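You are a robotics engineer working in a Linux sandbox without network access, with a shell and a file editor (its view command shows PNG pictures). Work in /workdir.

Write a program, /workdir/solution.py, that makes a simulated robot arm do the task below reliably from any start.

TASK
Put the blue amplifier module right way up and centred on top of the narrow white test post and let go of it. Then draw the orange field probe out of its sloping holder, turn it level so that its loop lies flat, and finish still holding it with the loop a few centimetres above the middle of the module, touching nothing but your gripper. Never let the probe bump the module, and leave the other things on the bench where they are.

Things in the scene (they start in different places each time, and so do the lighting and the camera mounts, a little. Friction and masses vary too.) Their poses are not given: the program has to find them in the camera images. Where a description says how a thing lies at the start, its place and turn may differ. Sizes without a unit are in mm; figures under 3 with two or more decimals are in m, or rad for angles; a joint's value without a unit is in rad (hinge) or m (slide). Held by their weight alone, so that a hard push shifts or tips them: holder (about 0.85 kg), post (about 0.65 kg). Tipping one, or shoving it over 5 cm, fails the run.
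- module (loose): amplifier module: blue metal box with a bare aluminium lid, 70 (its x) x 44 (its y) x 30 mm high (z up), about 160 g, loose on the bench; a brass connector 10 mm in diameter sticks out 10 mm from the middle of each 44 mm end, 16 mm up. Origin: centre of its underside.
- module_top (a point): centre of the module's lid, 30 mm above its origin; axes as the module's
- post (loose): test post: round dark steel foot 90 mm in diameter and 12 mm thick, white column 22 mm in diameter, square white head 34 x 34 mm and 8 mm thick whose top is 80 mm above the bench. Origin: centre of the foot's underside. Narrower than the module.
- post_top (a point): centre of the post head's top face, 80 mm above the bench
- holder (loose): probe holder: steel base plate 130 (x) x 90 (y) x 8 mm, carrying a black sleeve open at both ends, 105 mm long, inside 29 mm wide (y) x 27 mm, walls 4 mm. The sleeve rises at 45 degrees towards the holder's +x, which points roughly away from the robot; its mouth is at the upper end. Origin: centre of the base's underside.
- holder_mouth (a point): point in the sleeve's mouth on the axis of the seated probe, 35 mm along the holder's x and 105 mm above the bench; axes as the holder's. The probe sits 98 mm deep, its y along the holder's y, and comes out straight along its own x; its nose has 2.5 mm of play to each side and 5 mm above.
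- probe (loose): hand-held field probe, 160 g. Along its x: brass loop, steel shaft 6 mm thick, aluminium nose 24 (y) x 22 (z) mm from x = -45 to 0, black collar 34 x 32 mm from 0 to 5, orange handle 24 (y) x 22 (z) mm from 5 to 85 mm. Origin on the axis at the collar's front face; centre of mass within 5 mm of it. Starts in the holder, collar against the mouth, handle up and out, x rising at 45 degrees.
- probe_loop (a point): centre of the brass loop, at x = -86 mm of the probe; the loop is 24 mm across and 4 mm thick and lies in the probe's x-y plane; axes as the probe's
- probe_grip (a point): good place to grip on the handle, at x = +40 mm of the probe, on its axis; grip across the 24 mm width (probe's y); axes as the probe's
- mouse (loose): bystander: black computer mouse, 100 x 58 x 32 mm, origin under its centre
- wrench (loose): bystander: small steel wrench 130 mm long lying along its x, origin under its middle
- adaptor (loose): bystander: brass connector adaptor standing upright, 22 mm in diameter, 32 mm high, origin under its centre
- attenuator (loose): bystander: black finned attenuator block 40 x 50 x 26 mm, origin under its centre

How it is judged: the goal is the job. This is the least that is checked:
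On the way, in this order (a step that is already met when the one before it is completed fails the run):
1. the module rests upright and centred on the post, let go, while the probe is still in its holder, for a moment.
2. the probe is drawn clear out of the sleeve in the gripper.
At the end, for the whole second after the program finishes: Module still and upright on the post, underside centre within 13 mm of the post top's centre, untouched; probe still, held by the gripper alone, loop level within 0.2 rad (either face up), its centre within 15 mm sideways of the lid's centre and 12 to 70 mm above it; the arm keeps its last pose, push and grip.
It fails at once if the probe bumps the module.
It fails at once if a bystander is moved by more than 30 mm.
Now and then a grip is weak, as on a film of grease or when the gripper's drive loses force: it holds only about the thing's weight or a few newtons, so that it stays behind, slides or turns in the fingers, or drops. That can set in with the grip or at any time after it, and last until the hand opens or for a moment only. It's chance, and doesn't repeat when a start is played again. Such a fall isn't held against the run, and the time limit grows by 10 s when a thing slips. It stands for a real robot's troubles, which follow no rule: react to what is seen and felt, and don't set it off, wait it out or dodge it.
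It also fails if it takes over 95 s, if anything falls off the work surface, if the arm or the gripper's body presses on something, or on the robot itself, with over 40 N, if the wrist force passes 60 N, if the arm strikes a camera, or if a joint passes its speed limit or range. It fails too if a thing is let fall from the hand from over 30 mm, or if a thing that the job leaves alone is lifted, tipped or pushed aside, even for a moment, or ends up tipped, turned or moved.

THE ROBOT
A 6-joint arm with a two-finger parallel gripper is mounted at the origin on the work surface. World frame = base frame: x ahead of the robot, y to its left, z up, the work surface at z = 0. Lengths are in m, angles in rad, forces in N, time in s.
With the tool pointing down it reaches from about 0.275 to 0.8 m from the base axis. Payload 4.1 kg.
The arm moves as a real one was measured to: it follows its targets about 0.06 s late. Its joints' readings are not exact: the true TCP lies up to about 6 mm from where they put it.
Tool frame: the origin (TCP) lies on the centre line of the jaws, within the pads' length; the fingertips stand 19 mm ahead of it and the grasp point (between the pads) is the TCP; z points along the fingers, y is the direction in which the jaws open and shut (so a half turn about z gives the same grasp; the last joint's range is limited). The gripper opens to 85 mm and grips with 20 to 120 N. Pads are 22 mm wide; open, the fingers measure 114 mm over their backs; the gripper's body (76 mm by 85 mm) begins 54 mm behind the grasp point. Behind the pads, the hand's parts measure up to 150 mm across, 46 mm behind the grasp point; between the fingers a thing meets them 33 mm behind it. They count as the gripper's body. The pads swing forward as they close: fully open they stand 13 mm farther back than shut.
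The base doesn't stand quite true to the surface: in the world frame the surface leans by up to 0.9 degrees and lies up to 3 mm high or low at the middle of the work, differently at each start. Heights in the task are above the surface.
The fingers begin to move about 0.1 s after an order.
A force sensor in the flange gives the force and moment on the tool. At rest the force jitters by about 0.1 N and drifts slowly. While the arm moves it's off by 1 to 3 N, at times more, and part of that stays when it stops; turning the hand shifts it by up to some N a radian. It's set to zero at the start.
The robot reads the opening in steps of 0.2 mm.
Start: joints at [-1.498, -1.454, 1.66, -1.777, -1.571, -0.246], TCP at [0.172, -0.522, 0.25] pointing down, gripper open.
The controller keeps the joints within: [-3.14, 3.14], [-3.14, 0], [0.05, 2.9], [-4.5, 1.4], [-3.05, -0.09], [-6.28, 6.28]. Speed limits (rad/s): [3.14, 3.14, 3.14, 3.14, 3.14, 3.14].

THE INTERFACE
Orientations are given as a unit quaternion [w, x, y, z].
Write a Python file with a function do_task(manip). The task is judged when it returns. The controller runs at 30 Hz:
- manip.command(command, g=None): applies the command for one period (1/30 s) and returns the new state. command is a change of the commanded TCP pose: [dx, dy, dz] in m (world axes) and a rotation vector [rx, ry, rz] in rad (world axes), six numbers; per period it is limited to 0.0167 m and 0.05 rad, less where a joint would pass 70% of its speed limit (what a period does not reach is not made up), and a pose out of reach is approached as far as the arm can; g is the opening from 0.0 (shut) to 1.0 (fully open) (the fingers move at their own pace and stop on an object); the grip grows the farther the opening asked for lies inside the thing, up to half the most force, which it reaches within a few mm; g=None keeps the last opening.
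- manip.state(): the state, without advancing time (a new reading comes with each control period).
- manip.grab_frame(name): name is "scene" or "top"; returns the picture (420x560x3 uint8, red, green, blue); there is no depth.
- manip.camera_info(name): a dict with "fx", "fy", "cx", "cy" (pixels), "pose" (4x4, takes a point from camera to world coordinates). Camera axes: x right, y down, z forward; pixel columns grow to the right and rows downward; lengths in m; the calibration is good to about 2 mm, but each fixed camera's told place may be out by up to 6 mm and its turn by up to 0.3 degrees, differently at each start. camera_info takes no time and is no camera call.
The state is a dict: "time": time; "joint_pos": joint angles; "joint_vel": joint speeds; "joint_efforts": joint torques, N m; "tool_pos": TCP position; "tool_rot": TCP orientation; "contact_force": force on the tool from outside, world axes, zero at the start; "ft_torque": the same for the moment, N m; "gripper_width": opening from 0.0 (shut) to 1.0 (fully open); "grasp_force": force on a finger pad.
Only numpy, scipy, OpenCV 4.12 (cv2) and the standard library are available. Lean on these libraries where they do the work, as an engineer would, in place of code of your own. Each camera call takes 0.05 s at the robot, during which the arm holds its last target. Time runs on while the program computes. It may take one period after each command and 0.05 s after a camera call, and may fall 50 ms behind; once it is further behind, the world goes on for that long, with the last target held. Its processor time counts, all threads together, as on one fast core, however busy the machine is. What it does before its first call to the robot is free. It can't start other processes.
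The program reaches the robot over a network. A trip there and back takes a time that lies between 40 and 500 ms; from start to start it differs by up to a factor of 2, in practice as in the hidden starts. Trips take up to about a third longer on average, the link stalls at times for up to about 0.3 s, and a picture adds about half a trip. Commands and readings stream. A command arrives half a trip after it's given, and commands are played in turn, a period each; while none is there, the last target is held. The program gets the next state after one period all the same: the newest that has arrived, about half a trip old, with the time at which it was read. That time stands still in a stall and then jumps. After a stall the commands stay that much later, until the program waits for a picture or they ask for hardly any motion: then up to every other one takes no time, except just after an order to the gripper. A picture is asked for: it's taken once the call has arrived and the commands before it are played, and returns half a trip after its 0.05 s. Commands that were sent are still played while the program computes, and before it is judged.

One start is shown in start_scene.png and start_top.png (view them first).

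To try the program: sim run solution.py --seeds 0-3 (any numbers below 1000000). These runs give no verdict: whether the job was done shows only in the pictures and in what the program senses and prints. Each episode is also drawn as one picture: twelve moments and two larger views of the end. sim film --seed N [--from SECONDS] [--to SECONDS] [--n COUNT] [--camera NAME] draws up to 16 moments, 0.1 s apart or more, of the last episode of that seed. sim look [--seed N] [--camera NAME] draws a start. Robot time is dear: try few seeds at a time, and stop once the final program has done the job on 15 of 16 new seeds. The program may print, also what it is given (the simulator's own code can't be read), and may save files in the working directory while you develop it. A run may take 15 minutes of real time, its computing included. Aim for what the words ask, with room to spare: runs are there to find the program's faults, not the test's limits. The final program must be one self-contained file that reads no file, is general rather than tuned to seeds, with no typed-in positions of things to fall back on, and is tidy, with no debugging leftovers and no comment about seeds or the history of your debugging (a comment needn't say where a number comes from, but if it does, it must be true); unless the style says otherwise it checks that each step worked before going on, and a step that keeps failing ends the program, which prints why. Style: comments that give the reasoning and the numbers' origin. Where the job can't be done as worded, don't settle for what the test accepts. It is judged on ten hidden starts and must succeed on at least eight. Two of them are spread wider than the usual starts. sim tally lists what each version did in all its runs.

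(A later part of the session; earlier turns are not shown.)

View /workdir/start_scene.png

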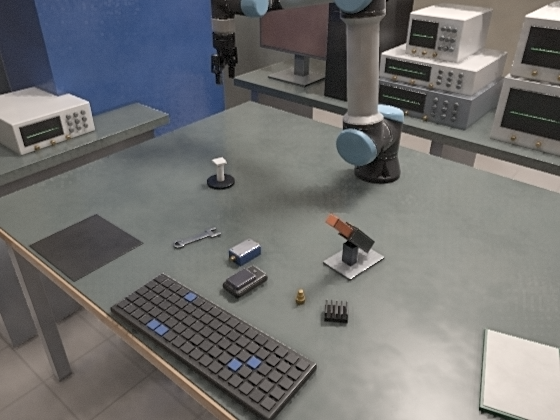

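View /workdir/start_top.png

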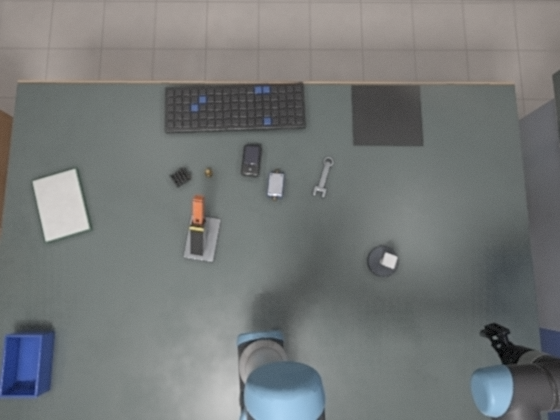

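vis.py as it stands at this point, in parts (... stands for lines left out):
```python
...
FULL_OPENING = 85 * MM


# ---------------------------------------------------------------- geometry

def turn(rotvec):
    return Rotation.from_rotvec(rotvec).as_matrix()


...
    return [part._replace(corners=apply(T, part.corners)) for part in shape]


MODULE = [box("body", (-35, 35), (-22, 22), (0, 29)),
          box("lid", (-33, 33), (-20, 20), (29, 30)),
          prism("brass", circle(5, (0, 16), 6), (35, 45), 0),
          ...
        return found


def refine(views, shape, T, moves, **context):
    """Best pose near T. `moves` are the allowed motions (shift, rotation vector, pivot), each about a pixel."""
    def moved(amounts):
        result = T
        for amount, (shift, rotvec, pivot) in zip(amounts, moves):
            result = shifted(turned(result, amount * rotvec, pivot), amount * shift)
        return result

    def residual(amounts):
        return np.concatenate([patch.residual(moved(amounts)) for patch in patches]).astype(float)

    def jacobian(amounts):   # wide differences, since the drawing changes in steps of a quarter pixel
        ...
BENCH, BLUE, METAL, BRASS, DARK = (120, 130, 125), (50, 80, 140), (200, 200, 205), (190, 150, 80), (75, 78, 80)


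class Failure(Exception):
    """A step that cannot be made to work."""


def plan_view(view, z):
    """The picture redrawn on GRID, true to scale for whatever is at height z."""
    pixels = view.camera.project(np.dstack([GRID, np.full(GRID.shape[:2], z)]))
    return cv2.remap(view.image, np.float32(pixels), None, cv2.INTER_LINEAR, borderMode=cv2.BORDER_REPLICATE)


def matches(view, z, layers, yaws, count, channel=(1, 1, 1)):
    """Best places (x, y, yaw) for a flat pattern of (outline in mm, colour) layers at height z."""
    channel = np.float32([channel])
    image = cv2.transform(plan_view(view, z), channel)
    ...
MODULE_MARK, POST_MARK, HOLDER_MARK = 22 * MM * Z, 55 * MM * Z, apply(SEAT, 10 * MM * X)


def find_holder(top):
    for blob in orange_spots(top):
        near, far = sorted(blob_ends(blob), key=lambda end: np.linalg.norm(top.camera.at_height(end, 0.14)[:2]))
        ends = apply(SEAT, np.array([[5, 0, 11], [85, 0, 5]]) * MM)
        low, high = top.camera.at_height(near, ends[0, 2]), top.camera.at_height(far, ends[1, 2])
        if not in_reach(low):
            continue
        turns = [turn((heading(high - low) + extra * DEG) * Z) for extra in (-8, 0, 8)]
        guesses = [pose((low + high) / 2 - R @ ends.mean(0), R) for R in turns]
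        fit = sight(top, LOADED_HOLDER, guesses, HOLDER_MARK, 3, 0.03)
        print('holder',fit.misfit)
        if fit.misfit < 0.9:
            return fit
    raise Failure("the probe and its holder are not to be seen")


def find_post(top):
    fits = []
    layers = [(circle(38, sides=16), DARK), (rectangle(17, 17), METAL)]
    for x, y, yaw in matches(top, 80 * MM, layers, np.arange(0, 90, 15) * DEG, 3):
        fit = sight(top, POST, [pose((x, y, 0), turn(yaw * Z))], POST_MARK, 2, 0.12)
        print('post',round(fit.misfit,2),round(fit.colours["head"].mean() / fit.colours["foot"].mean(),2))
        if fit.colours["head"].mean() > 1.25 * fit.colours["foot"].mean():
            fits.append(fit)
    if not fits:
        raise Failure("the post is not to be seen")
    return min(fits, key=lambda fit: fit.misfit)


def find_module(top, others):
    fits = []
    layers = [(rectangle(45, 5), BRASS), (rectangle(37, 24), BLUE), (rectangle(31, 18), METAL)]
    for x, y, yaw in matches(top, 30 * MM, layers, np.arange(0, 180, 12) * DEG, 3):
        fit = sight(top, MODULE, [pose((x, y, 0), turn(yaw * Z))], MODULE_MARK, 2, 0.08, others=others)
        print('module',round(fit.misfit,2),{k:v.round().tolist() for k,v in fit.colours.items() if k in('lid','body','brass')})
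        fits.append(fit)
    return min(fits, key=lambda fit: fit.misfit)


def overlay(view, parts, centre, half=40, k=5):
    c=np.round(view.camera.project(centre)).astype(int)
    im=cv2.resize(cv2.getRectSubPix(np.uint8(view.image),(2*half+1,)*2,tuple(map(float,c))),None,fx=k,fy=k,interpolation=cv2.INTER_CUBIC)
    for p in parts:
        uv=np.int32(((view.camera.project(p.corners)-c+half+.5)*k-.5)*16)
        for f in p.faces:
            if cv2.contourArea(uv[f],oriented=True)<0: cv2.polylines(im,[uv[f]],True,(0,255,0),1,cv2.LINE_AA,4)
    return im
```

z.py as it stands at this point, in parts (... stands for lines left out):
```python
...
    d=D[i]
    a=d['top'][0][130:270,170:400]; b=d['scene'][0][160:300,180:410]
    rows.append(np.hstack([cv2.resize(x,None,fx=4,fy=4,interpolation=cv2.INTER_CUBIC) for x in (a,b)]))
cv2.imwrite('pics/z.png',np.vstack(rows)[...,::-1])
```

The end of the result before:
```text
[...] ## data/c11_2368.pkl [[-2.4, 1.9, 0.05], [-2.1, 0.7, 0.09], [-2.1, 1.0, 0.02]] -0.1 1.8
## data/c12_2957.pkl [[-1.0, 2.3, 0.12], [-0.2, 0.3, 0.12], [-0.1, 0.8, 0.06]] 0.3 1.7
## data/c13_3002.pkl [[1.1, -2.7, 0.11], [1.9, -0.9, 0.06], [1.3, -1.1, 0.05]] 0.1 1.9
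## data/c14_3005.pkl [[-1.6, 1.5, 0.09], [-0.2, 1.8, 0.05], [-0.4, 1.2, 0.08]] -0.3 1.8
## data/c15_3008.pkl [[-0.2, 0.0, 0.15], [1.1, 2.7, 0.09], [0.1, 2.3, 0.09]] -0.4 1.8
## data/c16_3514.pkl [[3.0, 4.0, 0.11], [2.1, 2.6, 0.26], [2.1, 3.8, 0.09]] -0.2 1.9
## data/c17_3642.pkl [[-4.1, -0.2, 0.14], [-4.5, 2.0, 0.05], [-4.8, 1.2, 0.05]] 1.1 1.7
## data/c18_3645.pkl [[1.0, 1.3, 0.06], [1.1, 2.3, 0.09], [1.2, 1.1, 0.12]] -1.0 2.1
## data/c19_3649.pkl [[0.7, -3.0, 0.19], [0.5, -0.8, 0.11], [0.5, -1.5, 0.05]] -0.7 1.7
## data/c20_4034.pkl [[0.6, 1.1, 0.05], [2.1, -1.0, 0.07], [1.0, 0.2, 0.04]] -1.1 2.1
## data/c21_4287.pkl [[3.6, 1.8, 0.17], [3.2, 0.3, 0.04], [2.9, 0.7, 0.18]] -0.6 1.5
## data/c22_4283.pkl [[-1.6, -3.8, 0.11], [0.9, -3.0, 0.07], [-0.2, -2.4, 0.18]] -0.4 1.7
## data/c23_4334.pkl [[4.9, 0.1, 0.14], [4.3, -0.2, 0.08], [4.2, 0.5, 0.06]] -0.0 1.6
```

```bash
cd /workdir; python3 - <<'E'
s=open('vis.py').read()
head='''"""Put the module on the test post, then hold the probe's loop level above it.

1. The things are found by fitting drawings of their known shapes to both pictures.
2. The cameras' told poses and the arm's readings together can be off by over 10 mm, while the
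   probe has 2.5 mm of play. So the hand is shown to the cameras, and these are recalibrated
   to agree with the arm and with each other.
3. Each step is checked by finger opening, wrist force or picture. When a grip has slipped, the
   thing is found again, wherever it has come to lie, and the step is repeated.

Poses are 4x4 matrices in the robot's base frame, in m and rad.
"""
'''
a=s.index('def find_holder')
s=head+s[:a]
s=s.replace('''def refine(views, shape, T, moves, **context):
    """Best pose near T. `moves` are the allowed motions (shift, rotation vector, pivot), each about a pixel."""
''','''def refine(views, shape, T, moves, **context):
    """Best pose near T. `moves` are the allowed motions (shift, rotation vector, pivot), each about a pixel.

    A weak pull towards T settles the directions that the pictures say nothing about.
    """
''').replace("return np.concatenate([patch.residual(moved(amounts)) for patch in patches]).astype(float)","return np.concatenate([patch.residual(moved(amounts)) for patch in patches] + [12 * amounts])")
s=s.replace('''class Failure(Exception):
    """A step that cannot be made to work."""


''','').replace('''

# ---------------------------------------------------------------- geometry
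''','''

class Failure(Exception):
    """The job cannot go on."""


class Setback(Exception):
    """A step went wrong but can be tried again."""


# ---------------------------------------------------------------- geometry
''')
s+='''def find_holder(top):
    ends = apply(SEAT, np.array([[5, 0, 11], [85, 0, 5]]) * MM)   # of the handle, as seen from above
    for blob in orange_spots(top):
        # The handle rises away from the robot, so its nearer end is the lower one.
        near, far = sorted(blob_ends(blob), key=lambda end: np.hypot(*top.camera.at_height(end, ends[0, 2])[:2]))
        low, high = top.camera.at_height(near, ends[0, 2]), top.camera.at_height(far, ends[1, 2])
        if in_reach(low):
            turns = [turn((heading(high - low) + extra * DEG) * Z) for extra in (-16, -8, 0, 8, 16)]
            guesses = [pose((low + high) / 2 - R @ ends.mean(0), R) for R in turns]
            fit = sight(top, LOADED_HOLDER, guesses, HOLDER_MARK, 3, spin=0.03)
            if fit.misfit < 0.3:
                return fit.pose
    raise Failure("the probe in its holder is not to be seen")


def find_post(top):
    layers = [(circle(38, sides=16), DARK), (rectangle(17, 17), METAL)]
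    fits = [sight(top, POST, [pose((x, y, 0), turn(yaw * Z))], POST_MARK, 2, spin=0.12)
            for x, y, yaw in matches(top, POST_HEIGHT, layers, np.arange(0, 90, 15) * DEG, 3)]
    fits = [fit for fit in fits if fit.misfit < 0.3 and fit.colours["head"].sum() > 1.2 * fit.colours["foot"].sum()]
    if not fits:
        raise Failure("the post is not to be seen")
    return min(fits, key=lambda fit: fit.misfit).pose


def lid_places(top):
    """Likely poses of the module standing upright on z = 0."""
    layers = [(rectangle(45, 5), BRASS), (rectangle(37, 24), BLUE), (rectangle(31, 18), METAL)]
    return [pose((x, y, 0), turn(yaw * Z))
            for x, y, yaw in matches(top, MODULE_SIZE[2], layers, np.arange(0, 180, 12) * DEG, 4)]


def blue_places(top):
    """Likely poses of the module on its side or upside down on z = 0."""
    layers = [(rectangle(45, 5), BRASS), (rectangle(35, 19), BLUE)]
    return [resting_module((x, y, 0), turn(yaw * Z) @ turn(roll * X))
            for x, y, yaw in matches(top, 37 * MM, layers, np.arange(0, 180, 15) * DEG, 2, channel=(-1, 0, 1))
            for roll in (np.pi / 2, np.pi)]


def resting_module(place, rotation):
    """Pose of the module, turned by `rotation`, with its lowest face or edge on `place`."""
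    centre = place + abs(rotation[2]) @ MODULE_SIZE / 2 * Z
    return pose(centre - rotation @ MODULE_CENTRE, rotation)


def blueness(colour):
    return (colour[2] - colour[0]) / colour.sum()


def is_orange(colour):
    return colour[0] > 1.2 * colour[1]


def edge_points(shape):
    """Points along a shape's edges, at most 10 mm apart."""
    edges = [(part.corners[a], part.corners[b]) for part in shape for face in part.faces
             for a, b in zip(face, face[1:] + face[:1]) if a < b]
    return np.vstack([np.linspace(a, b, int(np.linalg.norm(b - a) / (10 * MM)) + 2) for a, b in edges])


def find_clutter(top, known):
    """Points on top of whatever stands out from the bench, other than the `known` parts.

    Dark and brass things are taken to be as high as the highest bystander (32 mm), bright
    ones to be flat like the wrench. Shadows are dark too, but keep the bench's green.
    """
    image = top.image.copy()
    bench = np.float32(cv2.medianBlur(np.uint8(image), 61))
    mask = np.zeros(image.shape[:2], np.uint8)
    for part in known:
        cv2.fillConvexPoly(mask, cv2.convexHull(np.int32(np.round(top.camera.project(part.corners)))), 1)
    free = cv2.dilate(mask, np.ones((7, 7))) == 0
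    light = image.sum(2) / bench.sum(2)
    tint = cv2.blur(image / bench / light[..., None], (3, 3))
    tall = (light < 0.45) | ((light < 0.7) & (tint[..., 1] < 0.98)) | (tint[..., 0] - tint[..., 2] > 0.25)
    points = []
    for found, height in ((tall, 32 * MM), (light > 1.2, 6 * MM)):
        found = cv2.morphologyEx(np.uint8(found & free), cv2.MORPH_OPEN, np.ones((2, 2)))
        pixels = np.argwhere(found[::2, ::2])[:, ::-1] * 2
        points.append(top.camera.at_height(pixels, height * 0.75) + height * 0.25 * Z)
    points = np.vstack(points)
    return points[(points[:, 0] > 0.15) & (abs(np.hypot(*points.T[:2]) - 0.55) < 0.3)]


# ---------------------------------------------------------------- calibration

class Calibration:
    """Least-squares estimate of the cameras' errors, the bench's plane and the things' places."""

    # Expected spreads: about half the limits in the task, the arm's own error included.
    CAMERA_SPREAD = np.array([4 * MM] * 3 + [0.2 * DEG] * 3)
    PLANE_SPREAD = np.array([3 * MM, 0.5 * DEG, 0.5 * DEG])
    PIXEL_SPREAD, ARM_SPREAD = 0.3, 0.7 * MM

    def __init__(self, cameras):
        self.cameras = cameras
        self.things, self.hands = [], []
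        self.plane = np.zeros(3)
        self.middle = np.zeros(2)

    def bench_height(self, point):
        return self.plane[0] + (np.asarray(point)[..., :2] - self.middle) @ self.plane[1:]

    def bench_frame(self, point):
        lean = turn([self.plane[2], -self.plane[1], 0])
        return pose((point[0], point[1], self.bench_height(point)), lean)

    def add_thing(self, mark, height, pixels):
        """A point `height` above the bench, roughly at `mark`, seen at pixels[camera]."""
        self.things.append((mark, height, pixels))
        self.middle = np.mean([thing[0][:2] for thing in self.things], 0)

    def add_hand(self, tcp, pixels):
        self.hands.append((tcp, pixels))

    def solve(self):
        """Corrects the cameras and returns where each thing's mark is."""
        sizes = np.cumsum([6 * len(self.cameras), 3, 3 * len(self.hands), 2 * len(self.things)])

        def unpack(x):
            errors, plane, arm, places = np.split(x, sizes[:-1])
            for camera, error in zip(self.cameras, errors.reshape(-1, 6)):
                camera.correct(error * self.CAMERA_SPREAD)
            self.plane = plane * self.PLANE_SPREAD
            marks = []
            for (mark, height, _), change in zip(self.things, places.reshape(-1, 2)):
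                xy = mark[:2] + change * MM
                marks.append(np.r_[xy, self.bench_height(xy) + height])
            return marks, [tcp + error * self.ARM_SPREAD for (tcp, _), error in zip(self.hands, arm.reshape(-1, 3))]

        def residual(x):
            marks, tcps = unpack(x)
            misses = [(camera.project(point) - pixel) / self.PIXEL_SPREAD
                      for point, seen in zip(marks + tcps, self.things + self.hands)
                      for camera, pixel in seen[-1].items()]
            return np.concatenate(misses + [x[:sizes[2]]])

        self.result = least_squares(residual, np.zeros(sizes[-1]), loss="soft_l1", f_scale=2, ftol=1e-4)
        return unpack(self.result.x)[0]


# ---------------------------------------------------------------- the arm

# Link lengths of a UR5e with the TCP 155 mm beyond its flange; they reproduce the joint readings.
SHOULDER_HEIGHT, UPPER_ARM, FOREARM, WRIST_1, WRIST_2, WRIST_3 = 0.1625, 0.425, 0.3922, 0.1333, 0.0997, 0.2546
# Well inside the controller's ranges, away from a stretched or folded elbow and a straight wrist.
JOINT_RANGE = np.array([[-3.0, 3.0], [-3.0, -0.1], [0.35, 2.72], [-4.3, 0.4], [-2.8, -0.35], [-6.1, 6.1]])
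RATE = 30


def posture(T):
    """Joint angles for a TCP pose and the chain elbow-wrist-hand; None if out of range."""
    axis = T[:3, 2]
    wrist = T[:3, 3] - WRIST_3 * axis
    if np.hypot(*wrist[:2]) < 1.5 * WRIST_1:
        return None
    pan = heading(wrist) - np.arcsin(WRIST_1 / np.hypot(*wrist[:2]))
    out, left, _ = turn(pan * Z).T
    link = unit(np.cross(axis, left))
    joint = wrist - WRIST_2 * link
    r, h = joint @ out, joint[2] - SHOULDER_HEIGHT
    elbow = np.arccos(np.clip((r * r + h * h - UPPER_ARM ** 2 - FOREARM ** 2) / (2 * UPPER_ARM * FOREARM), -1, 1))
    lift = -np.arctan2(h, r) - np.arctan2(FOREARM * np.sin(elbow), UPPER_ARM + FOREARM * np.cos(elbow))
    joints = np.array([pan, lift, elbow, -np.pi / 2 - np.arctan2(link[2], link @ out) - lift - elbow,
                       -np.arccos(axis @ left), np.arctan2(-link @ T[:3, 1], link @ T[:3, 0])])
    if np.any(joints < JOINT_RANGE[:, 0]) or np.any(joints > JOINT_RANGE[:, 1]) or min(wrist[2], joint[2]) < 0.11:
        return None
    bend = SHOULDER_HEIGHT * Z + UPPER_ARM * (np.cos(lift) * out - np.sin(lift) * Z)
    return joints, [bend, joint - WRIST_1 * left, joint, wrist, T[:3, 3] - 0.19 * axis]


def robot_parts(T, opening):
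    """The hand and, as a string of blocks, the arm below the elbow: what may hide things."""
    chain = posture(T)[1]
    block = [prism("arm", circle(52), (-35, 35), 2)]
    centres = [point for a, b in zip(chain, chain[1:]) for point in np.linspace(a, b, 2 + int(np.linalg.norm(b - a) / 0.07))]
    return placed(hand(opening), T) + [part for centre in centres for part in placed(block, pose(centre))]


def share_seen(camera, points, parts):
    """Share of the points that none of the parts hides from the camera."""
    behind = np.linalg.norm(points - camera.position, axis=1).max()
    hulls = [cv2.convexHull(np.float32(camera.project(part.corners))) for part in parts
             if np.linalg.norm(part.corners - camera.position, axis=1).min() < behind]
    return np.mean([all(cv2.pointPolygonTest(hull, tuple(pixel), False) < 0 for hull in hulls)
                    for pixel in camera.project(points)])


def line(a, b):
    rotvec = turn_between(a, b)
    return lambda u: pose(a[:3, 3] + u * (b[:3, 3] - a[:3, 3]), turn(u * rotvec) @ a[:3, :3])


def arc(a, b):
    """Like line(), but swinging about the base, which keeps the hand from cutting across near it."""
    sweep = heading(b[:3, 3]) - heading(a[:3, 3])
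    unswung = line(a, pose(rotation=turn(-sweep * Z)) @ b)
    return lambda u: pose(rotation=turn(u * sweep * Z)) @ unswung(u)


def joint_track(poses, last_joint):
    """Joint angles along a row of poses, the last joint going on from `last_joint`; None if out of range."""
    postures = [posture(T) for T in poses]
    if any(found is None for found in postures):
        return None
    track = np.array([found[0] for found in postures])
    track[:, 5] = np.unwrap(np.r_[last_joint, track[:, 5]])[1:]
    return track if abs(track[:, 5]).max() < JOINT_RANGE[5, 1] else None


def clearance(T, opening, points):
    """Least distance from the points to boxes round the fingers, their links and the body (sizes as in the task)."""
    half, tip = opening / 2 / MM, tip_reach(opening) / MM
    boxes = [(11, half + 14.5, tip - 40, tip), (20, max(half + 32.5, 67), -100, tip - 38),
             (38, 43, -155, -54), (60, 60, -320, -155)]
    local = (points - T[:3, 3]) @ T[:3, :3] / MM
    local = local[np.linalg.norm(local + 80 * Z, axis=1) < 260]
    least = 100
    for x, y, back, front in boxes:
        outside = abs(local - (back + front) / 2 * Z) - (x, y, (front - back) / 2)
        distance = np.linalg.norm(np.maximum(outside, 0), axis=1) + np.minimum(outside.max(1), 0)
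        least = distance.min(initial=least)
    return least * MM


def tool_pose(point, jaws, approach):
    return pose(point, np.c_[np.cross(jaws, approach), jaws, approach])


class Arm:
    def __init__(self, manip):
        self.manip = manip
        self.state = manip.state()
        self.target = self.measured()
        self.last_joint = self.state["joint_pos"][5]

    def measured(self):
        return pose(self.state["tool_pos"], Rotation.from_quat(self.state["tool_rot"], scalar_first=True).as_matrix())

    @property
    def opening(self):
        return min(self.state["gripper_width"], 1) * FULL_OPENING

    @property
    def force(self):
        return np.array(self.state["contact_force"])

    def tick(self, goal=None, opening=None):
        goal = self.target if goal is None else goal
        step = np.r_[goal[:3, 3] - self.target[:3, 3], turn_between(self.target, goal)]
        self.state = self.manip.command(step, None if opening is None else opening / FULL_OPENING)
        self.target = goal

    def move(self, goal, speed, path=line, stop=None):
        """Smooth move with peak `speed`. Returns False if stop() ended it early."""
        at = path(self.target, goal)
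        poses = [at(u) for u in np.linspace(0, 1, 13)]
        track = joint_track(poses, self.last_joint)
        if track is None:
            raise Setback("a pose is out of the arm's range")
        # The controller drops what exceeds 1.5 rad/s at the tool or 2.2 rad/s at a joint; stay below both.
        pace = max(max(np.linalg.norm(b[:3, 3] - a[:3, 3]) / speed, np.linalg.norm(turn_between(a, b)) / 1.3)
                   for a, b in zip(poses, poses[1:]))
        seconds = max(pace, abs(np.diff(track, axis=0)).max() / 1.8) * 12 * np.pi / 2
        for phase in np.linspace(0, np.pi, max(int(seconds * RATE), 8) + 2)[1:]:
            u = (1 - np.cos(phase)) / 2
            self.tick(at(u))
            self.last_joint = track[round(u * 12), 5]
            if stop and stop():
                return False
        return True

    def settle(self):
        """Wait until the readings, which lag by a network trip, show the arm at rest on its target."""
        for _ in range(2 * RATE):
            self.tick()
            here = self.measured()
            off = np.linalg.norm(here[:3, 3] - self.target[:3, 3])
            if off < 0.4 * MM and np.linalg.norm(turn_between(here, self.target)) < 0.003:
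                return
        if off > 5 * MM:
            raise Failure("the arm does not follow its target")

    def resting_force(self):
        self.settle()
        readings = []
        for _ in range(5):
            self.tick()
            readings.append(self.force)
        return np.mean(readings[2:], 0)

    def move_guarded(self, goal, speed, limit=12):
        """Straight move that backs off when the wrist force changes by `limit` (it is off by up to 3 N in motion)."""
        before, start = self.resting_force(), self.target

        def pushed():
            return np.linalg.norm(self.force - before) > limit

        if self.move(goal, speed, stop=pushed):
            self.settle()
        if pushed():
            self.move(start, speed)
            raise Setback("the hand met something in its way")

    def lower_to_touch(self, depth):
        """Creep down until the load rests on something. The slow pace keeps the overshoot in one trip to a mm or two."""
        before, floor = self.resting_force(), shifted(self.target, -depth * Z)
        for count in range(int(depth / (0.15 * MM)) + RATE // 2):
            self.tick(shifted(self.target, -0.15 * MM * Z) if self.target[2, 3] > floor[2, 3] else None)
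            if self.force[2] - before[2] > 3:
                self.tick(shifted(self.target, (self.state["tool_pos"][2] - self.target[2, 3]) * Z))
                return True
        return False

    def set_jaws(self, opening):
        """Order an opening and wait until the fingers have got there, or grip something."""
        self.tick(opening=opening)
        history = [self.opening]
        for _ in range(2 * RATE):
            self.tick()
            history.append(self.opening)
            gripping = opening == 0 and self.state["grasp_force"] > 20 and np.ptp(history[-4:]) < 0.5 * MM
            if gripping or abs(self.opening - opening) < 1.5 * MM:
                return

    def expect_between_fingers(self, width, name):
        if abs(self.opening - width) > 6 * MM:
            raise Setback(f"the {name} is not between the fingers")


# ---------------------------------------------------------------- the job

FAST, LADEN, CAREFUL = 0.45, 0.3, 0.1     # peak speeds, m/s
JAW_PLAY = 16 * MM        # opening beyond a thing's width: 8 mm a side, against about 2 mm of error
CENTRED = 5 * MM          # the module is set down again beyond this; 13 mm are allowed
LOOP_HEIGHT = 40 * MM     # above the lid: the middle of the 12 to 70 mm allowed
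# On the handle, a little nearer the centre of mass than the suggested 40 mm: less moment on the
# pads, whose edge still clears the collar by 12 mm.
PROBE_GRIP = 28 * MM * X
PROBE_LOOP = -86 * MM * X
# Carried this high above the loop's final place, a probe that swings down in the fingers
# (126 mm from grip to tip) still passes over the module.
SWING_ROOM = 95 * MM
TRIES = 4

Grasp = namedtuple("Grasp", "tool width cost")   # tool pose in the thing's frame, width between the pads


def module_grasps(module):
    """Ways to grip the module as it lies: across its width if upright, else by its end faces to roll it."""
    grasps = []
    if module[2, 2] > 0.7:
        for tilt, along, height in itertools.product((0, -15, 15, -30, 30), (0, -12, 12), (9, 16)):
            approach = turn(tilt * DEG * Y) @ -Z
            tips = np.array([along, 0, height + 11 * abs(approach[0])]) * MM   # 11: half a pad's width
            cost = abs(tilt) / 12 + abs(along) / 5 + (height - 9) / 3
            grasps += [Grasp(tool_pose(tips - tip_reach(MODULE_SIZE[1]) * approach, side * Y, approach),
                             MODULE_SIZE[1], cost) for side in (1, -1)]
        return grasps
    # Coming in over one of the long edges, the hand leans 45 degrees before a quarter roll and
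    # 45 degrees after it. The fingertips stop 3 mm short of the connectors.
    for y, z in itertools.product((1, -1), repeat=2):
        approach = unit(np.array([0, y, z]))
        point = 16 * MM * Z - (8 * MM + tip_reach(MODULE_SIZE[0])) * approach
        grasps += [Grasp(tool_pose(point, side * X, approach), MODULE_SIZE[0], 0) for side in (1, -1)]
    return [grasp for grasp in grasps if (module @ grasp.tool)[2, 2] < -0.4]


def probe_grasps(probe, floor):
    """Ways to grip the handle from above, the fingertips staying 6 mm above the height `floor`."""
    grasps = []
    for (jaws, width), side, face, tilt, along in itertools.product(
            ((Y, 24 * MM), (Z, 22 * MM)), (1, -1), (1, -1), (0, -20, 20), (0, 15, 30)):
        approach = turn(tilt * DEG * jaws) @ np.cross(X, jaws) * face
        tool = tool_pose(PROBE_GRIP + along * MM * X, side * jaws, approach)
        world = probe @ tool
        if world[2, 2] < -0.6 and abs(world[2, 1]) < 0.5:
            lowest = apply(world, np.array([[x, y, 19] for x in (-11, 11) for y in (-25, 25)]) * MM)[:, 2].min()
            tool = shifted(tool, approach * max(floor + 6 * MM - lowest, 0) / world[2, 2])
            grasps.append(Grasp(tool, width, abs(tilt) / 8 + along / 6))
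    return grasps


def hover(tool):
    """Where the straight run in to a grasp or a setting-down begins: clear of the post's height."""
    return shifted(tool, -tool[:3, 2] * max(0.06, (0.15 - tool[2, 3]) / -tool[2, 2]))


def difference(a, b, point):
    """Distance between where two poses put a point, and the angle between them."""
    return np.linalg.norm(apply(a, point) - apply(b, point)), np.linalg.norm(turn_between(a, b))


class Job:
    def __init__(self, manip):
        self.manip = manip
        self.arm = Arm(manip)
        self.home = self.arm.target
        # The scene camera's pictures are sharper; smoothing brings both to the blur of the drawings.
        self.cameras = {"top": Camera(manip.camera_info("top"), 0.4), "scene": Camera(manip.camera_info("scene"), 0.75)}
        self.calibration = Calibration(list(self.cameras.values()))
        self.backdrops = {}
        self.landmarks = {}
        self.poses = {}
        self.probe_seated = True

    def run(self):
        self.survey()
        self.calibrate_near((self.poses["module"][:3, 3] + self.poses["post"][:3, 3]) / 2)
        setbacks = {self.place_module: 0, self.present_probe: 0}
        while True:
            step = self.present_probe if self.module_is_centred() else self.place_module
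            try:
                step()
                if step == self.present_probe:
                    return
            except Setback as why:
                print(f"{self.arm.state['time']:.0f} s: {why}")
                setbacks[step] += 1
                if setbacks[step] == TRIES:
                    raise Failure(f"{step.__name__} failed {TRIES} times: {why}") from None
                self.stand_back()

    # ---- seeing

    def look(self, names=("top", "scene")):
        for _ in range(4):    # the arm follows 0.06 s late
            self.arm.tick()
        views = [View(self.cameras[name], self.cameras[name].prepare(self.manip.grab_frame(name)),
                      self.backdrops.get(name)) for name in names]
        self.arm.tick()
        return views

    def look_at_bench(self):
        """Pictures to find resting things in; they also serve as backdrops for what moves later."""
        self.backdrops = {}
        views = self.look()
        self.backdrops = {name: view.image for name, view in zip(self.cameras, views)}
        return views

    def parts(self, *names):
        shapes = {"module": MODULE, "post": POST, "holder": HOLDER, "probe": PROBE}
        return [part for name in names for part in placed(shapes[name], self.poses[name])]

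    def survey(self):
        top, scene = views = self.look_at_bench()
        self.poses = {"holder": find_holder(top), "post": find_post(top)}
        self.poses["probe"] = self.poses["holder"] @ SEAT
        things = {"holder": (LOADED_HOLDER, HOLDER_MARK), "post": (POST, POST_MARK)}
        fits = [sight(top, MODULE, [T], MODULE_MARK, 2, spin=0.08, hidden=self.parts("probe")) for T in lid_places(top)[:3]]
        best = min(fits, key=lambda fit: fit.misfit, default=None)
        if best and best.misfit < 0.15:
            self.poses["module"], things["module"] = best.pose, (MODULE, MODULE_MARK)
        in_front = []    # the holder stands nearest to the scene camera and may hide the others
        for name, (shape, mark) in things.items():
            point = apply(self.poses[name], mark)
            pixels = {top.camera: top.camera.project(point)}
            if share_seen(scene.camera, edge_points(placed(shape, self.poses[name])), in_front) > 0.6:
                # 9 pixels cover both cameras' errors and the bench's height.
                fit = sight(scene, shape, [self.poses[name]], mark, 9, hidden=in_front)
                if fit.misfit < 0.4:
                    pixels[scene.camera] = scene.camera.project(apply(fit.pose, mark))
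                in_front = in_front or placed(shape, fit.pose)
            self.calibration.add_thing(point, mark[2], pixels)
            self.landmarks[name] = mark, self.poses[name][:3, :3]
        self.recalibrate()
        if "module" not in self.poses:
            self.poses["module"] = self.find_module(views)
        self.clutter = find_clutter(top, self.parts(*self.poses))

    def recalibrate(self):
        """Solve the calibration and update the things that still stand as first seen."""
        for (name, landmark), point in zip(self.landmarks.items(), self.calibration.solve()):
            if landmark:
                mark, yaw = landmark
                rotation = self.calibration.bench_frame(point)[:3, :3] @ yaw
                self.poses[name] = pose(point - rotation @ mark, rotation)
        if self.landmarks["holder"]:
            self.poses["probe"] = self.poses["holder"] @ SEAT

    def disturbed(self, name):
        if name in self.landmarks:
            self.landmarks[name] = None

    def calibrate_near(self, place):
        """Show the fingers to both cameras near `place`, against plain bench, and recalibrate. Returns the pictures."""
        obstacles = self.obstacles(*self.poses)
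        choices = []
        for dx, dy, z in itertools.product((-0.05, 0, 0.05, 0.1, 0.15), (-0.14, -0.07, 0, 0.07, 0.14), (0.16, 0.24)):
            point = np.array([place[0] + dx, place[1] + dy, z])
            # Leaning 65 degrees outward, the hand does not hide its fingers from above.
            frame = turn(heading(point) * Z)
            tool = tool_pose(point, frame @ Y, frame @ turn(-65 * DEG * Y) @ -Z)
            if posture(tool) is None or clearance(tool, FULL_OPENING, obstacles) < 35 * MM:
                continue
            cost = np.linalg.norm(point - (place[0], place[1], 0.12)) * 100
            for name, camera in self.cameras.items():
                centre = tuple(camera.project(apply(tool, -25 * MM * Z)))
                behind = cv2.getRectSubPix(np.uint8(self.backdrops[name]), (56, 48), centre).mean(2)
                cost += 0.5 * behind.std() + 60 * np.mean(behind < 70)
            choices += [(cost + self.turning(T), T) for T in (tool, tool @ pose(rotation=turn(np.pi * Z)))]
        for _, tool in sorted(choices, key=lambda choice: choice[0])[:15:5]:
            self.arm.tick(opening=FULL_OPENING)
            self.travel(tool, FAST)
            views = self.look()
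            self.arm.settle()
            tool = self.arm.measured()
            fits = [sight(view, hand(self.arm.opening), [tool], np.zeros(3), 7, focus=("pad", "link")) for view in views]
            if max(fit.misfit for fit in fits) < 0.45:
                self.calibration.add_hand(tool[:3, 3], {view.camera: view.camera.project(fit.pose[:3, 3])
                                                        for view, fit in zip(views, fits)})
                self.recalibrate()
                return views
        raise Failure("the hand is not to be seen")

    def locate(self, views, shape, guesses, centre, tilting=False, hidden=(), **context):
        """Pose of a resting thing from both pictures, starting from guesses made for the top one."""
        views = [view._replace(backdrop=None) for view in views]
        T = sight(views[0], shape, guesses, centre, 3, hidden=hidden, **context).pose
        seen = edge_points(placed(shape, T))[::4]
        views = views[:1] + [view for view in views[1:] if share_seen(view.camera, seen, hidden) > 0.4]
        pivot = apply(T, centre)
        moves = [slide(2.5 * MM * axis) for axis in (X, Y, Z)[:1 + len(views)]]
        moves += [swing(0.05 * axis, pivot) for axis in ((Z, X, Y) if tilting else (Z,))]
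        return refine(views, shape, T, moves, hidden=hidden, **context)

    def find_module(self, views):
        """The module on the post or anywhere on the bench, any way up."""
        top = views[0]
        context = {"others": self.parts("post"), "hidden": self.parts("holder", *["probe"] * self.probe_seated)}
        on_post = [self.poses["post"] @ pose(POST_HEIGHT * Z, turn(yaw * DEG * Z)) for yaw in range(0, 180, 12)]
        fit = self.locate(views, MODULE, on_post, MODULE_CENTRE, **context)
        if fit.misfit < 0.2 and "lid" in fit.colours and self.lid_is_bare(views, fit.pose):
            return fit.pose
        fits = []
        for places in (lid_places, blue_places):
            for T in places(top):
                T = shifted(T, self.calibration.bench_height(T[:3, 3]) * Z)
                fit = self.locate(views, MODULE, [T], MODULE_CENTRE, **context)
                if 0.12 < fit.misfit < 0.45:    # it may lean on something
                    fit = self.locate(views, MODULE, [fit.pose], MODULE_CENTRE, tilting=True, **context)
                fits.append(fit)
            best = min(fits, key=lambda fit: fit.misfit, default=None)
            if best and best.misfit < 0.15:
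                break
        if not best or best.misfit > 0.3:
            raise Failure("the module is not to be seen")
        flipped = turned(best.pose, np.pi * best.pose[:3, 0], apply(best.pose, MODULE_CENTRE))
        return max(best.pose, flipped, key=lambda T: self.lid_evidence(views, T))

    def lid_is_bare(self, views, module):
        return self.lid_evidence(views, module) > 0

    @staticmethod
    def lid_evidence(views, module):
        """Positive if the face taken for the lid looks like bare metal, negative if blue, 0 if out of sight."""
        lid = apply(module, MODULE_SIZE[2] * Z)
        facing, view = max(((module[:3, 2] @ unit(view.camera.position - lid), view) for view in views),
                           key=lambda item: item[0])
        if facing < 0.2:
            return 0
        return 0.07 - blueness(cv2.getRectSubPix(view.image, (3, 3), tuple(view.camera.project(lid))).mean((0, 1)))

    def find_probe(self, views):
        """Update the holder and the probe, which is back in its sleeve or lies somewhere else."""
        top, scene = views
        for shape in (LOADED_HOLDER, HOLDER):
            fit = self.locate(views, shape, [self.poses["holder"]], HOLDER_MARK)
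            if shape is LOADED_HOLDER and fit.misfit < 0.3 and is_orange(fit.colours["handle"]):
                self.poses["holder"], self.poses["probe"], self.probe_seated = fit.pose, fit.pose @ SEAT, True
                return
        self.poses["holder"], self.probe_seated = fit.pose, False
        fits = []
        for blob in orange_spots(top)[:3]:
            level = self.calibration.bench_height(top.camera.at_height(blob.mean(0), 0)) + 15 * MM
            ends = top.camera.at_height(blob_ends(blob), level)
            if not in_reach(ends.mean(0)):
                continue
            for sign, roll in itertools.product((1, -1), (0, np.pi / 2)):
                rotation = turn(heading(sign * (ends[1] - ends[0])) * Z) @ turn(roll * X)
                guess = pose(ends.mean(0) - 45 * MM * rotation[:, 0], rotation)
                fits.append(self.locate(views, PROBE, [guess], 20 * MM * X, tilting=True, others=self.parts("holder", "post")))
        best = min(fits, key=lambda fit: fit.misfit, default=None)
        if not best or best.misfit > 0.45:
            raise Failure("the probe is not to be seen")
        self.poses["probe"] = best.pose

    def find_in_hand(self, views, shape, held, slips):
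        """A gripped thing's pose in the tool frame, expected to be `held`.

        The pads fix all but a slide in their plane and a turn about the jaw axis. `slips` are
        such changes (x, z, turn) to search among.
        """
        tool = self.arm.target
        hidden = robot_parts(tool, self.arm.opening)
        guesses = [tool @ pose((x, 0, z), turn(angle * Y)) @ held for x, z, angle in slips]
        scene = views[-1]
        trials = [Patch(scene, shape, T, hidden=hidden).search(T, 2)[0] for T in guesses]
        moves = [slide(2.5 * MM * tool[:3, 0]), slide(2.5 * MM * tool[:3, 2]), slide(0.5 * MM * tool[:3, 1]),
                 swing(0.04 * tool[:3, 1], tool[:3, 3])]
        fits = []
        for index in np.argsort(trials)[:2]:
            T = guesses[index]
            points = edge_points(placed(shape, T))[::6]
            useful = [view for view in views if view is scene or share_seen(view.camera, points, hidden) > 0.4]
            fits.append(refine(useful, shape, T, moves, hidden=hidden))
        best = min(fits, key=lambda fit: fit.misfit)
        return best._replace(pose=np.linalg.inv(tool) @ best.pose)

    # ---- moving

    def obstacles(self, *names):
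        return np.vstack([edge_points(self.parts(*names)), self.clutter])

    def turning(self, tool, start=None):
        """Cost of turning the hand to `tool`."""
        return 1.5 * np.linalg.norm(turn_between(self.arm.target if start is None else start, tool))

    def travel(self, goal, speed, carrying=None, load=np.zeros((0, 3))):
        """Go to `goal` by the lowest route that keeps the hand and `load` (points in the tool frame) clear."""
        obstacles = self.obstacles(*[name for name in self.poses if name != carrying])
        tree = cKDTree(obstacles)

        def room(T):
            return min(clearance(T, FULL_OPENING, obstacles), tree.query(apply(T, load))[0].min(initial=1))

        start = self.arm.target
        wanted = min(25 * MM, room(start) - 3 * MM, room(goal) - 3 * MM)
        routes = []
        for height in (0, 0.2, 0.26, 0.32):
            stops = [start] + [shifted(T, (height - T[2, 3]) * Z) for T in (start, goal) if T[2, 3] < height] + [goal]
            poses = [arc(a, b)(u) for a, b in zip(stops, stops[1:]) for u in np.linspace(0, 1, 13)]
            if joint_track(poses, self.arm.last_joint) is not None:
                routes.append((min(map(room, poses)), stops))
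                if routes[-1][0] >= wanted:
                    break
        if not routes:
            raise Setback("there is no route within the arm's range")
        for stop in max(routes, key=lambda route: route[0])[1][1:]:
            self.arm.move(stop, speed, arc)

    def stand_back(self):
        """Let go, move out of the cameras' way and find everything anew."""
        arm = self.arm
        arm.set_jaws(min(max(arm.opening + JAW_PLAY, 40 * MM), FULL_OPENING))
        if arm.target[2, 3] < 0.2:
            arm.move(hover(arm.target), LADEN)
        self.travel(self.home, FAST)
        views = self.look_at_bench()
        self.find_probe(views)
        self.disturbed("holder")
        self.poses["module"] = self.find_module(views)
        self.clutter = find_clutter(views[0], self.parts(*self.poses))

    def crowding(self, tool, opening, obstacles):
        """Cost of a run in to `tool`: 1 for each mm by which the hand comes within 12 mm of something."""
        run = line(tool, hover(tool))
        if posture(tool) is None or posture(run(1)) is None:
            return np.inf
        obstacles = obstacles[np.linalg.norm(obstacles - tool[:3, 3], axis=1) < 0.3]
        return max(12 - min(clearance(run(u), opening, obstacles) for u in (0, 0.3, 0.6, 1)) / MM, 0)

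    def grip(self, name, grasp):
        tool = self.poses[name] @ grasp.tool
        self.arm.tick(opening=min(grasp.width + JAW_PLAY, FULL_OPENING))
        self.travel(hover(tool), FAST)
        self.arm.move_guarded(tool, CAREFUL)
        self.arm.set_jaws(0)
        self.disturbed(name)
        self.arm.expect_between_fingers(grasp.width, name)
        return np.linalg.inv(grasp.tool)

    def free_place(self, carrying):
        """Bench frame at a nearby spot with up to 140 mm free all round."""
        spots = GRID[::8, ::8].reshape(-1, 2)
        spots = spots[(abs(np.hypot(*spots.T) - 0.5) < 0.1) & (spots[:, 0] > 0.25)]
        tree = cKDTree(self.obstacles(*[name for name in self.poses if name != carrying])[:, :2])
        score = np.minimum(tree.query(spots)[0], 0.14) - 0.1 * np.linalg.norm(spots - self.arm.target[:2, 3], axis=1)
        return self.calibration.bench_frame(spots[score.argmax()])

    # ---- the module

    def module_offset(self):
        return apply(np.linalg.inv(self.poses["post"]), self.poses["module"][:3, 3]) - POST_HEIGHT * Z

    def module_is_centred(self):
        x, y, z = self.module_offset()
        return np.hypot(x, y) < CENTRED and abs(z) < 6 * MM and self.poses["module"][2, 2] > 0.98

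    def plan_module(self):
        """Grasp and goal for the module: upright on the post, or first onto its side if it is upside down."""
        module = self.poses["module"]
        yaws = [turn(yaw * DEG * Z) for yaw in range(0, 360, 15)]
        if module[2, 2] > -0.7:
            goals = [self.poses["post"] @ pose(POST_HEIGHT * Z, yaw) for yaw in yaws]
        else:
            spot = self.free_place("module")[:3, 3]
            goals = [resting_module(spot, yaw @ turn(roll * X)) for yaw in yaws[::2] for roll in (np.pi / 2, -np.pi / 2)]
        obstacles = self.obstacles("post", "holder", "probe")
        scene = self.cameras["scene"]

        def opening(grasp):
            return min(grasp.width + JAW_PLAY, FULL_OPENING)

        def pick_cost(grasp):
            tool = module @ grasp.tool
            return grasp.cost + self.crowding(tool, opening(grasp), obstacles) + 0.5 * self.turning(tool)

        def place_cost(grasp, goal):
            tool = goal @ grasp.tool
            if tool[2, 2] > -0.4:
                return np.inf
            # A slip shows best when the scene camera looks along the jaw axis.
            askew = 1 - abs(tool[:2, 1] @ unit((scene.position - tool[:3, 3])[:2]))
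            return self.crowding(tool, opening(grasp), obstacles) + self.turning(tool, module @ grasp.tool) + 6 * askew

        picks = sorted(((pick_cost(grasp), grasp) for grasp in module_grasps(module)), key=lambda pick: pick[0])[:4]
        cost, grasp, goal = min(((cost + place_cost(grasp, goal), grasp, goal) for cost, grasp in picks for goal in goals),
                                key=lambda plan: plan[0])
        if cost == np.inf:
            raise Failure("the module cannot be reached")
        return grasp, goal

    def place_module(self):
        arm = self.arm
        grasp, goal = self.plan_module()
        held = self.grip("module", grasp)
        arm.move(hover(arm.target), LADEN / 2)
        arm.settle()
        arm.expect_between_fingers(grasp.width, "module")
        self.travel(shifted(goal @ grasp.tool, 40 * MM * Z), LADEN, "module", apply(held, edge_points(MODULE[:1])))
        views = self.look(["scene"])
        arm.expect_between_fingers(grasp.width, "module")
        fit = self.find_in_hand(views, MODULE, held, [(0, 0, 0)])
        if fit.misfit > 0.2:
            slips = itertools.product((0,), (0, 7 * MM, 14 * MM), np.arange(-45, 46, 15) * DEG)
            fit = self.find_in_hand(views, MODULE, held, list(slips))
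        shift, angle = difference(fit.pose, held, MODULE_CENTRE)
        if fit.misfit < 0.35 and (shift > 3 * MM or angle > 5 * DEG):    # beyond what one picture may be off
            print(f"the module has slipped by {shift / MM:.0f} mm and {angle / DEG:.0f} degrees; allowing for it")
            held = fit.pose
        tool = goal @ np.linalg.inv(held)
        arm.move(shifted(tool, 25 * MM * Z), CAREFUL)
        arm.move(shifted(tool, 4 * MM * Z), CAREFUL / 2)
        touched = arm.lower_to_touch(12 * MM)
        arm.expect_between_fingers(grasp.width, "module")
        arm.set_jaws(min(grasp.width + JAW_PLAY, FULL_OPENING))
        if not touched:
            raise Setback("the module's support was not felt")
        self.poses["module"] = goal
        arm.move(hover(arm.target), LADEN / 2)
        if goal[2, 2] < 0.7 or not self.landmarks["holder"]:
            self.stand_back()
        else:
            # From beside the holder the arm hides nothing at the post, so one look serves twice.
            views = self.calibrate_near(apply(self.poses["probe"], PROBE_GRIP))
            self.poses["module"] = self.find_module(views)
            self.backdrops = {name: view.image for name, view in zip(self.cameras, views)}
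        if goal[2, 2] > 0.7 and not self.module_is_centred():
            raise Setback("the module is not centred on the post")

    # ---- the probe

    def find_held_probe(self, held, width):
        views = self.look()
        self.arm.expect_between_fingers(width, "probe")
        fit = self.find_in_hand(views, PROBE, held, [(0, 0, 0)])
        if fit.misfit > 0.25:
            # Its weight turns it loop down and pulls it out along its own axis.
            down = np.sign(np.cross(-held[:3, 0], self.arm.target[2, :3] * -1)[1]) or 1
            slips = [(*(turn(angle * Y) @ held[:3, 0] * -along)[::2], angle)
                     for angle in down * np.arange(-10, 91, 10) * DEG for along in np.arange(0, 46, 15) * MM]
            fit = min(fit, self.find_in_hand(views, PROBE, held, slips), key=lambda fit: fit.misfit)
        return fit, views

    def take_probe(self):
        """Grip the probe and get it clear of the sleeve or the bench. Returns its pose in the hand, and the grip's width."""
        arm, probe = self.arm, self.poses["probe"]
        obstacles = self.obstacles("module", "post", "holder")
        grasps = probe_grasps(probe, self.calibration.bench_height(probe[:3, 3]))
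        costs = [grasp.cost + self.crowding(probe @ grasp.tool, grasp.width + JAW_PLAY, obstacles)
                 + self.turning(probe @ grasp.tool) for grasp in grasps]
        if min(costs, default=np.inf) == np.inf:
            raise Failure("the probe cannot be reached")
        grasp = grasps[np.argmin(costs)]
        held = self.grip("probe", grasp)
        self.disturbed("holder")
        if not self.probe_seated:
            arm.move(hover(arm.target), LADEN / 2)
            arm.settle()
            arm.expect_between_fingers(grasp.width, "probe")
            return held, grasp.width
        # The nose lies on the sleeve's floor with 5 mm free above: draw it along the middle of that
        # gap, until the loop (98 mm deep) is 25 mm out.
        axis, up = probe[:3, 0], probe[:3, 2]
        arm.move(shifted(arm.target, 2 * MM * up + 3 * MM * axis), CAREFUL)
        arm.move_guarded(shifted(arm.target, 120 * MM * axis), CAREFUL)
        fit, _ = self.find_held_probe(held, grasp.width)
        # If it has slid in the fingers, the loop may still be inside.
        tip = apply(np.linalg.inv(probe) @ arm.target @ fit.pose, -98 * MM * X)
        if fit.misfit > 0.45 or tip[0] < 15 * MM:
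            arm.move_guarded(shifted(arm.target, 55 * MM * axis), CAREFUL)
        return (fit.pose if fit.misfit < 0.45 else held), grasp.width

    def plan_probe(self, held):
        """Level pose of the probe with its loop over the lid, in a direction easy to reach and to see."""
        loop = apply(self.poses["module"], (MODULE_SIZE[2] + LOOP_HEIGHT) * Z)
        obstacles = self.obstacles("module", "post", "holder")
        points = edge_points(PROBE[2:])[::8]
        start = self.arm.target
        plans = []
        for yaw, roll in itertools.product(range(0, 360, 20), (0, np.pi)):
            rotation = turn(yaw * DEG * Z) @ turn(roll * X)
            probe = pose(loop - rotation @ PROBE_LOOP, rotation)
            tool = probe @ np.linalg.inv(held)
            above = shifted(tool, SWING_ROOM * Z)
            route = [arc(shifted(start, max(above[2, 3] - start[2, 3], 0) * Z), above)(u) for u in np.linspace(0, 1, 9)]
            if tool[2, 2] > 0.1 or joint_track(route + [tool], self.arm.last_joint) is None:
                continue
            if clearance(tool, 24 * MM, obstacles) < 15 * MM:
                continue
            hidden = robot_parts(tool, 24 * MM)
            cost = self.turning(tool) * 2
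            for name, weight in (("top", 2), ("scene", 8)):
                cost += weight * (1 - share_seen(self.cameras[name], apply(probe, points), hidden))
            cost += 4 * abs(rotation[:2, 0] @ unit((self.cameras["scene"].position - loop)[:2])) ** 2    # seen end-on
            # The probe should not pass over the module, which it would hit if it fell.
            nearest = min(np.linalg.norm((apply(T @ held, np.zeros(3)) - loop)[:2]) for T in route)
            plans.append((cost + max(0.08 - nearest, 0) * 100, probe))
        return min(plans, key=lambda plan: plan[0], default=(None, None))[1]

    def present_probe(self):
        arm = self.arm
        held, width = self.take_probe()
        gripped = held
        for _ in range(3):
            goal = self.plan_probe(held)
            if goal is None:
                break
            self.travel(shifted(goal @ np.linalg.inv(held), SWING_ROOM * Z), LADEN, "probe", apply(held, edge_points(PROBE))[::4])
            fit, views = self.find_held_probe(held, width)
            if fit.misfit < 0.45 and self.holds_still(fit.pose, held):
                held = fit.pose
                arm.move(goal @ np.linalg.inv(held), CAREFUL * 1.5)
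                fit, views = self.find_held_probe(held, width)
                if fit.misfit < 0.45 and self.confirm(views, arm.target @ fit.pose):
                    return
                arm.move(shifted(arm.target, SWING_ROOM * Z), CAREFUL * 1.5)
            if fit.misfit > 0.45:
                break
            shift, angle = difference(fit.pose, held, PROBE_GRIP)
            print(f"the probe has slipped by {shift / MM:.0f} mm and {angle / DEG:.0f} degrees")
            held = fit.pose
            if difference(held, gripped, PROBE_GRIP)[1] > 45 * DEG:    # too far to make up by leaning the hand
                break
        self.lay_probe_down(held, width)
        raise Setback("the probe would not stay level in the fingers")

    @staticmethod
    def holds_still(now, before):
        shift, angle = difference(now, before, PROBE_GRIP)
        return shift < 6 * MM and angle < 5 * DEG

    def confirm(self, views, probe):
        """True if the loop is within half of each tolerance and the module still stands on the post."""
        module = self.poses["module"]
        x, y, z = apply(probe, PROBE_LOOP) - apply(module, MODULE_SIZE[2] * Z)
        lean = np.arccos(abs(probe[2, 2]))
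        hidden = robot_parts(self.arm.target, self.arm.opening) + placed(PROBE, probe)
        misfit, shift = Patch(views[-1]._replace(backdrop=None), MODULE, module, self.parts("post"), hidden=hidden).search(module, 3)
        if misfit > 0.5 or abs(shift).max() > 2:
            self.lay_probe_down(np.linalg.inv(self.arm.target) @ probe, self.arm.opening)
            raise Setback("the module has moved")
        if np.hypot(x, y) > 7.5 * MM or abs(z - LOOP_HEIGHT) > 14 * MM or lean > 0.1:
            return False
        print(f"done: module {np.hypot(*self.module_offset()[:2]) / MM:.1f} mm off the post's centre; loop "
              f"{np.hypot(x, y) / MM:.1f} mm off the lid's centre, {z / MM:.0f} mm above it, {lean:.2f} rad off level")
        return True

    def lay_probe_down(self, held, width):
        """Lay a probe that hangs in the fingers on a free piece of bench, to be gripped afresh."""
        arm = self.arm
        place = self.free_place("probe")[:3, 3]
        arm.move(shifted(arm.target, max(0.25 - arm.target[2, 3], 0) * Z), LADEN)
        # Hand upright, with the probe side-on to the scene camera.
        jaws = unit((self.cameras["scene"].position - place) * (1, 1, 0))
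        self.travel(min((tool_pose(place + 0.25 * Z, side * jaws, -Z) for side in (1, -1)), key=self.turning), LADEN, "probe")
        arm.move(shifted(arm.target, -0.07 * Z), LADEN)
        fit, _ = self.find_held_probe(held, width)
        tool = arm.target
        reach = apply(tool @ fit.pose, -98 * MM * X) - tool[:3, 3]
        back = tool[:3, 0] * -np.sign(held[0, 0] * -1 if abs(reach @ tool[:3, 0]) < 10 * MM else reach @ tool[:3, 0])
        length, lowest = np.linalg.norm(reach), 26 * MM    # the fingertips end 7 mm above the bench
        # Once the loop touches, the hand goes down a circle about it, drawing back a little
        # extra so that the probe trails, and the bench turns it level in the fingers.
        first = np.arcsin(np.clip(max(-reach[2] + 5 * MM, lowest) / length, 0, 1))
        before = arm.resting_force()
        for angle in np.linspace(first, np.arcsin(lowest / length), 4):
            point = place + length * (np.sin(angle) * Z + 1.15 * (np.cos(angle) - np.cos(first) - 0.3) * back)
            if not arm.move(pose(point, tool[:3, :3]), CAREFUL, stop=lambda: np.linalg.norm(arm.force - before) > 20):
                arm.move(shifted(arm.measured(), 2 * MM * Z), CAREFUL)
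                break


def do_task(manip):
    try:
        Job(manip).run()
    except (Failure, Setback) as why:
        print(f"stopped: {why}")
'''
s=s.replace('MODULE = [box("body"','MODULE_SIZE = np.array([70, 44, 30]) * MM\nMODULE_CENTRE = 15 * MM * Z\nPOST_HEIGHT = 80 * MM\nMODULE = [box("body"')
open('solution.py','w').write(s)
E
cat > tail.py <<'E'

# ======== dev only
import pickle, os, time as _t
_LOG=[];_SH=[]
def _wrap(cls,name,show):
    f=getattr(cls,name)
    def g(self,*a,**k):
        t=_t.process_time(); r=f(self,*a,**k)
        arm=self if isinstance(self,Arm) else self.arm
        print('  [%.1f] %s cpu%.1f'%(arm.state['time'],name,_t.process_time()-t),show(self,r,a)); return r
    setattr(cls,name,g)
def _p(T): return (T[:3,3]/MM).round(1).tolist()+[round(heading(T[:3,0])/DEG,1)]
_wrap(Job,'survey',lambda s,r,a:{k:_p(T) for k,T in s.poses.items()})
_wrap(Job,'calibrate_near',lambda s,r,a:(_p(s.arm.target),'res',round(float(np.abs(s.calibration.result.fun).max()),1),{k:_p(T) for k,T in s.poses.items() if k!='probe'}))
_wrap(Job,'plan_module',lambda s,r,a:(round(r[0].cost,1),round(s.crowding(s.poses['module']@r[0].tool,r[0].width+JAW_PLAY,s.obstacles('post','holder','probe')),1)))
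_wrap(Job,'grip',lambda s,r,a:(a[0],round(s.arm.opening/MM,1),round(s.arm.state['grasp_force'],1)))
_wrap(Job,'find_in_hand',lambda s,r,a:(len(a[3]),round(float(r.misfit),2),((r.pose[:3,3]-a[2][:3,3])/MM).round(1),round(turn_between(a[2],r.pose)[1]/DEG,1),round(s.arm.state['grasp_force'],1)))
_wrap(Job,'find_module',lambda s,r,a:(_p(r),round(r[2,2],2),((r[:3,3]-apply(s.poses['post'],POST_HEIGHT*Z))/MM).round(1)))
_wrap(Job,'find_probe',lambda s,r,a:(s.probe_seated,_p(s.poses['probe']),s.poses['probe'][2,:3].round(2)))
_wrap(Job,'plan_probe',lambda s,r,a:None if r is None else _p(r))
_wrap(Job,'lay_probe_down',lambda s,r,a:'')
_l=Arm.lower_to_touch
def _ll(self,d):
    z=self.target[2,3];r=_l(self,d);print('  touch',r,'at',round((self.target[2,3]-z)/MM+4,1));return r
Arm.lower_to_touch=_ll
_tick=Arm.tick
def _tt(self,*a,**k):
    _tick(self,*a,**k);_LOG.append((self.target,self.state))
Arm.tick=_tt
_look=Job.look
def _lk(self,*a):
    v=_look(self,*a);_SH.append((self.arm.state['time'],self.arm.target,self.arm.opening,[np.uint8(x.image) for x in v]));return v
Job.look=_lk
def do_task(manip):
    job=Job(manip)
    try:
        job.run()
        v=job.look(); f=job.locate(v,HOLDER,[job.poses['holder']],HOLDER_MARK)
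        print('  holder moved',((f.pose[:3,3]-job.poses['holder'][:3,3])/MM).round(1),round(turn_between(job.poses['holder'],f.pose)[2]/DEG,1))
    except (Failure,Setback) as why: print('stopped:',why)
    finally:
        n='/workdir/d3/r%d.pkl'%os.getpid();print('  ',n)
        pickle.dump(dict(log=_LOG,shots=_SH,poses=job.poses,info={k:manip.camera_info(k) for k in job.cameras},cams={k:(c.position,c.rotation) for k,c in job.cameras.items()},clutter=getattr(job,'clutter',None),plane=(job.calibration.plane,job.calibration.middle)),open(n,'wb'))
E
mkdir -p d3; cat > t7.py <<'E'
from solution import *
import pickle,glob,time
class M:
    def __init__(s,d): s.d=d
    def state(s): return s.d['state']
    def command(s,*a): return s.d['state']
    def camera_info(s,n): return s.d[n+'_info']
    def grab_frame(s,n): return s.d[n][0]
out=[]
for f in sorted(glob.glob('data/c*')):
    j=Job(M(pickle.load(open(f,'rb'))));t=time.time();j.survey();t1=time.time();g,goal=j.plan_module();t2=time.time()
    ob=j.obstacles('post','holder','probe');tool=j.poses['module']@g.tool
    print(f[5:8],[len(x[2]) for x in j.calibration.things],np.abs(j.calibration.result.fun).max().round(1),'cost',round(g.cost,1),'crowd',round(j.crowding(tool,.06,ob),1),'known',round(j.crowding(tool,.06,edge_points(j.parts('post','holder','probe'))),1),round(t1-t,1),round(t2-t1,1))
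    im=np.uint8(j.backdrops['top']).copy()
    im=cv2.resize(im,None,fx=2,fy=2)
    for p,u in zip(j.clutter,j.cameras['top'].project(j.clutter)): cv2.circle(im,tuple(np.int32(u*2+.5).tolist()),1,(255,0,0) if p[2]>.02 else (0,255,255),-1)
    out.append(im[240:600,280:840])
cv2.imwrite('pics/z.png',np.vstack([np.hstack(out[i*3:i*3+3]) for i in (0,1,3,4,6,7)])[...,::-1])
E
OMP_NUM_THREADS=1 python3 t7.py
```

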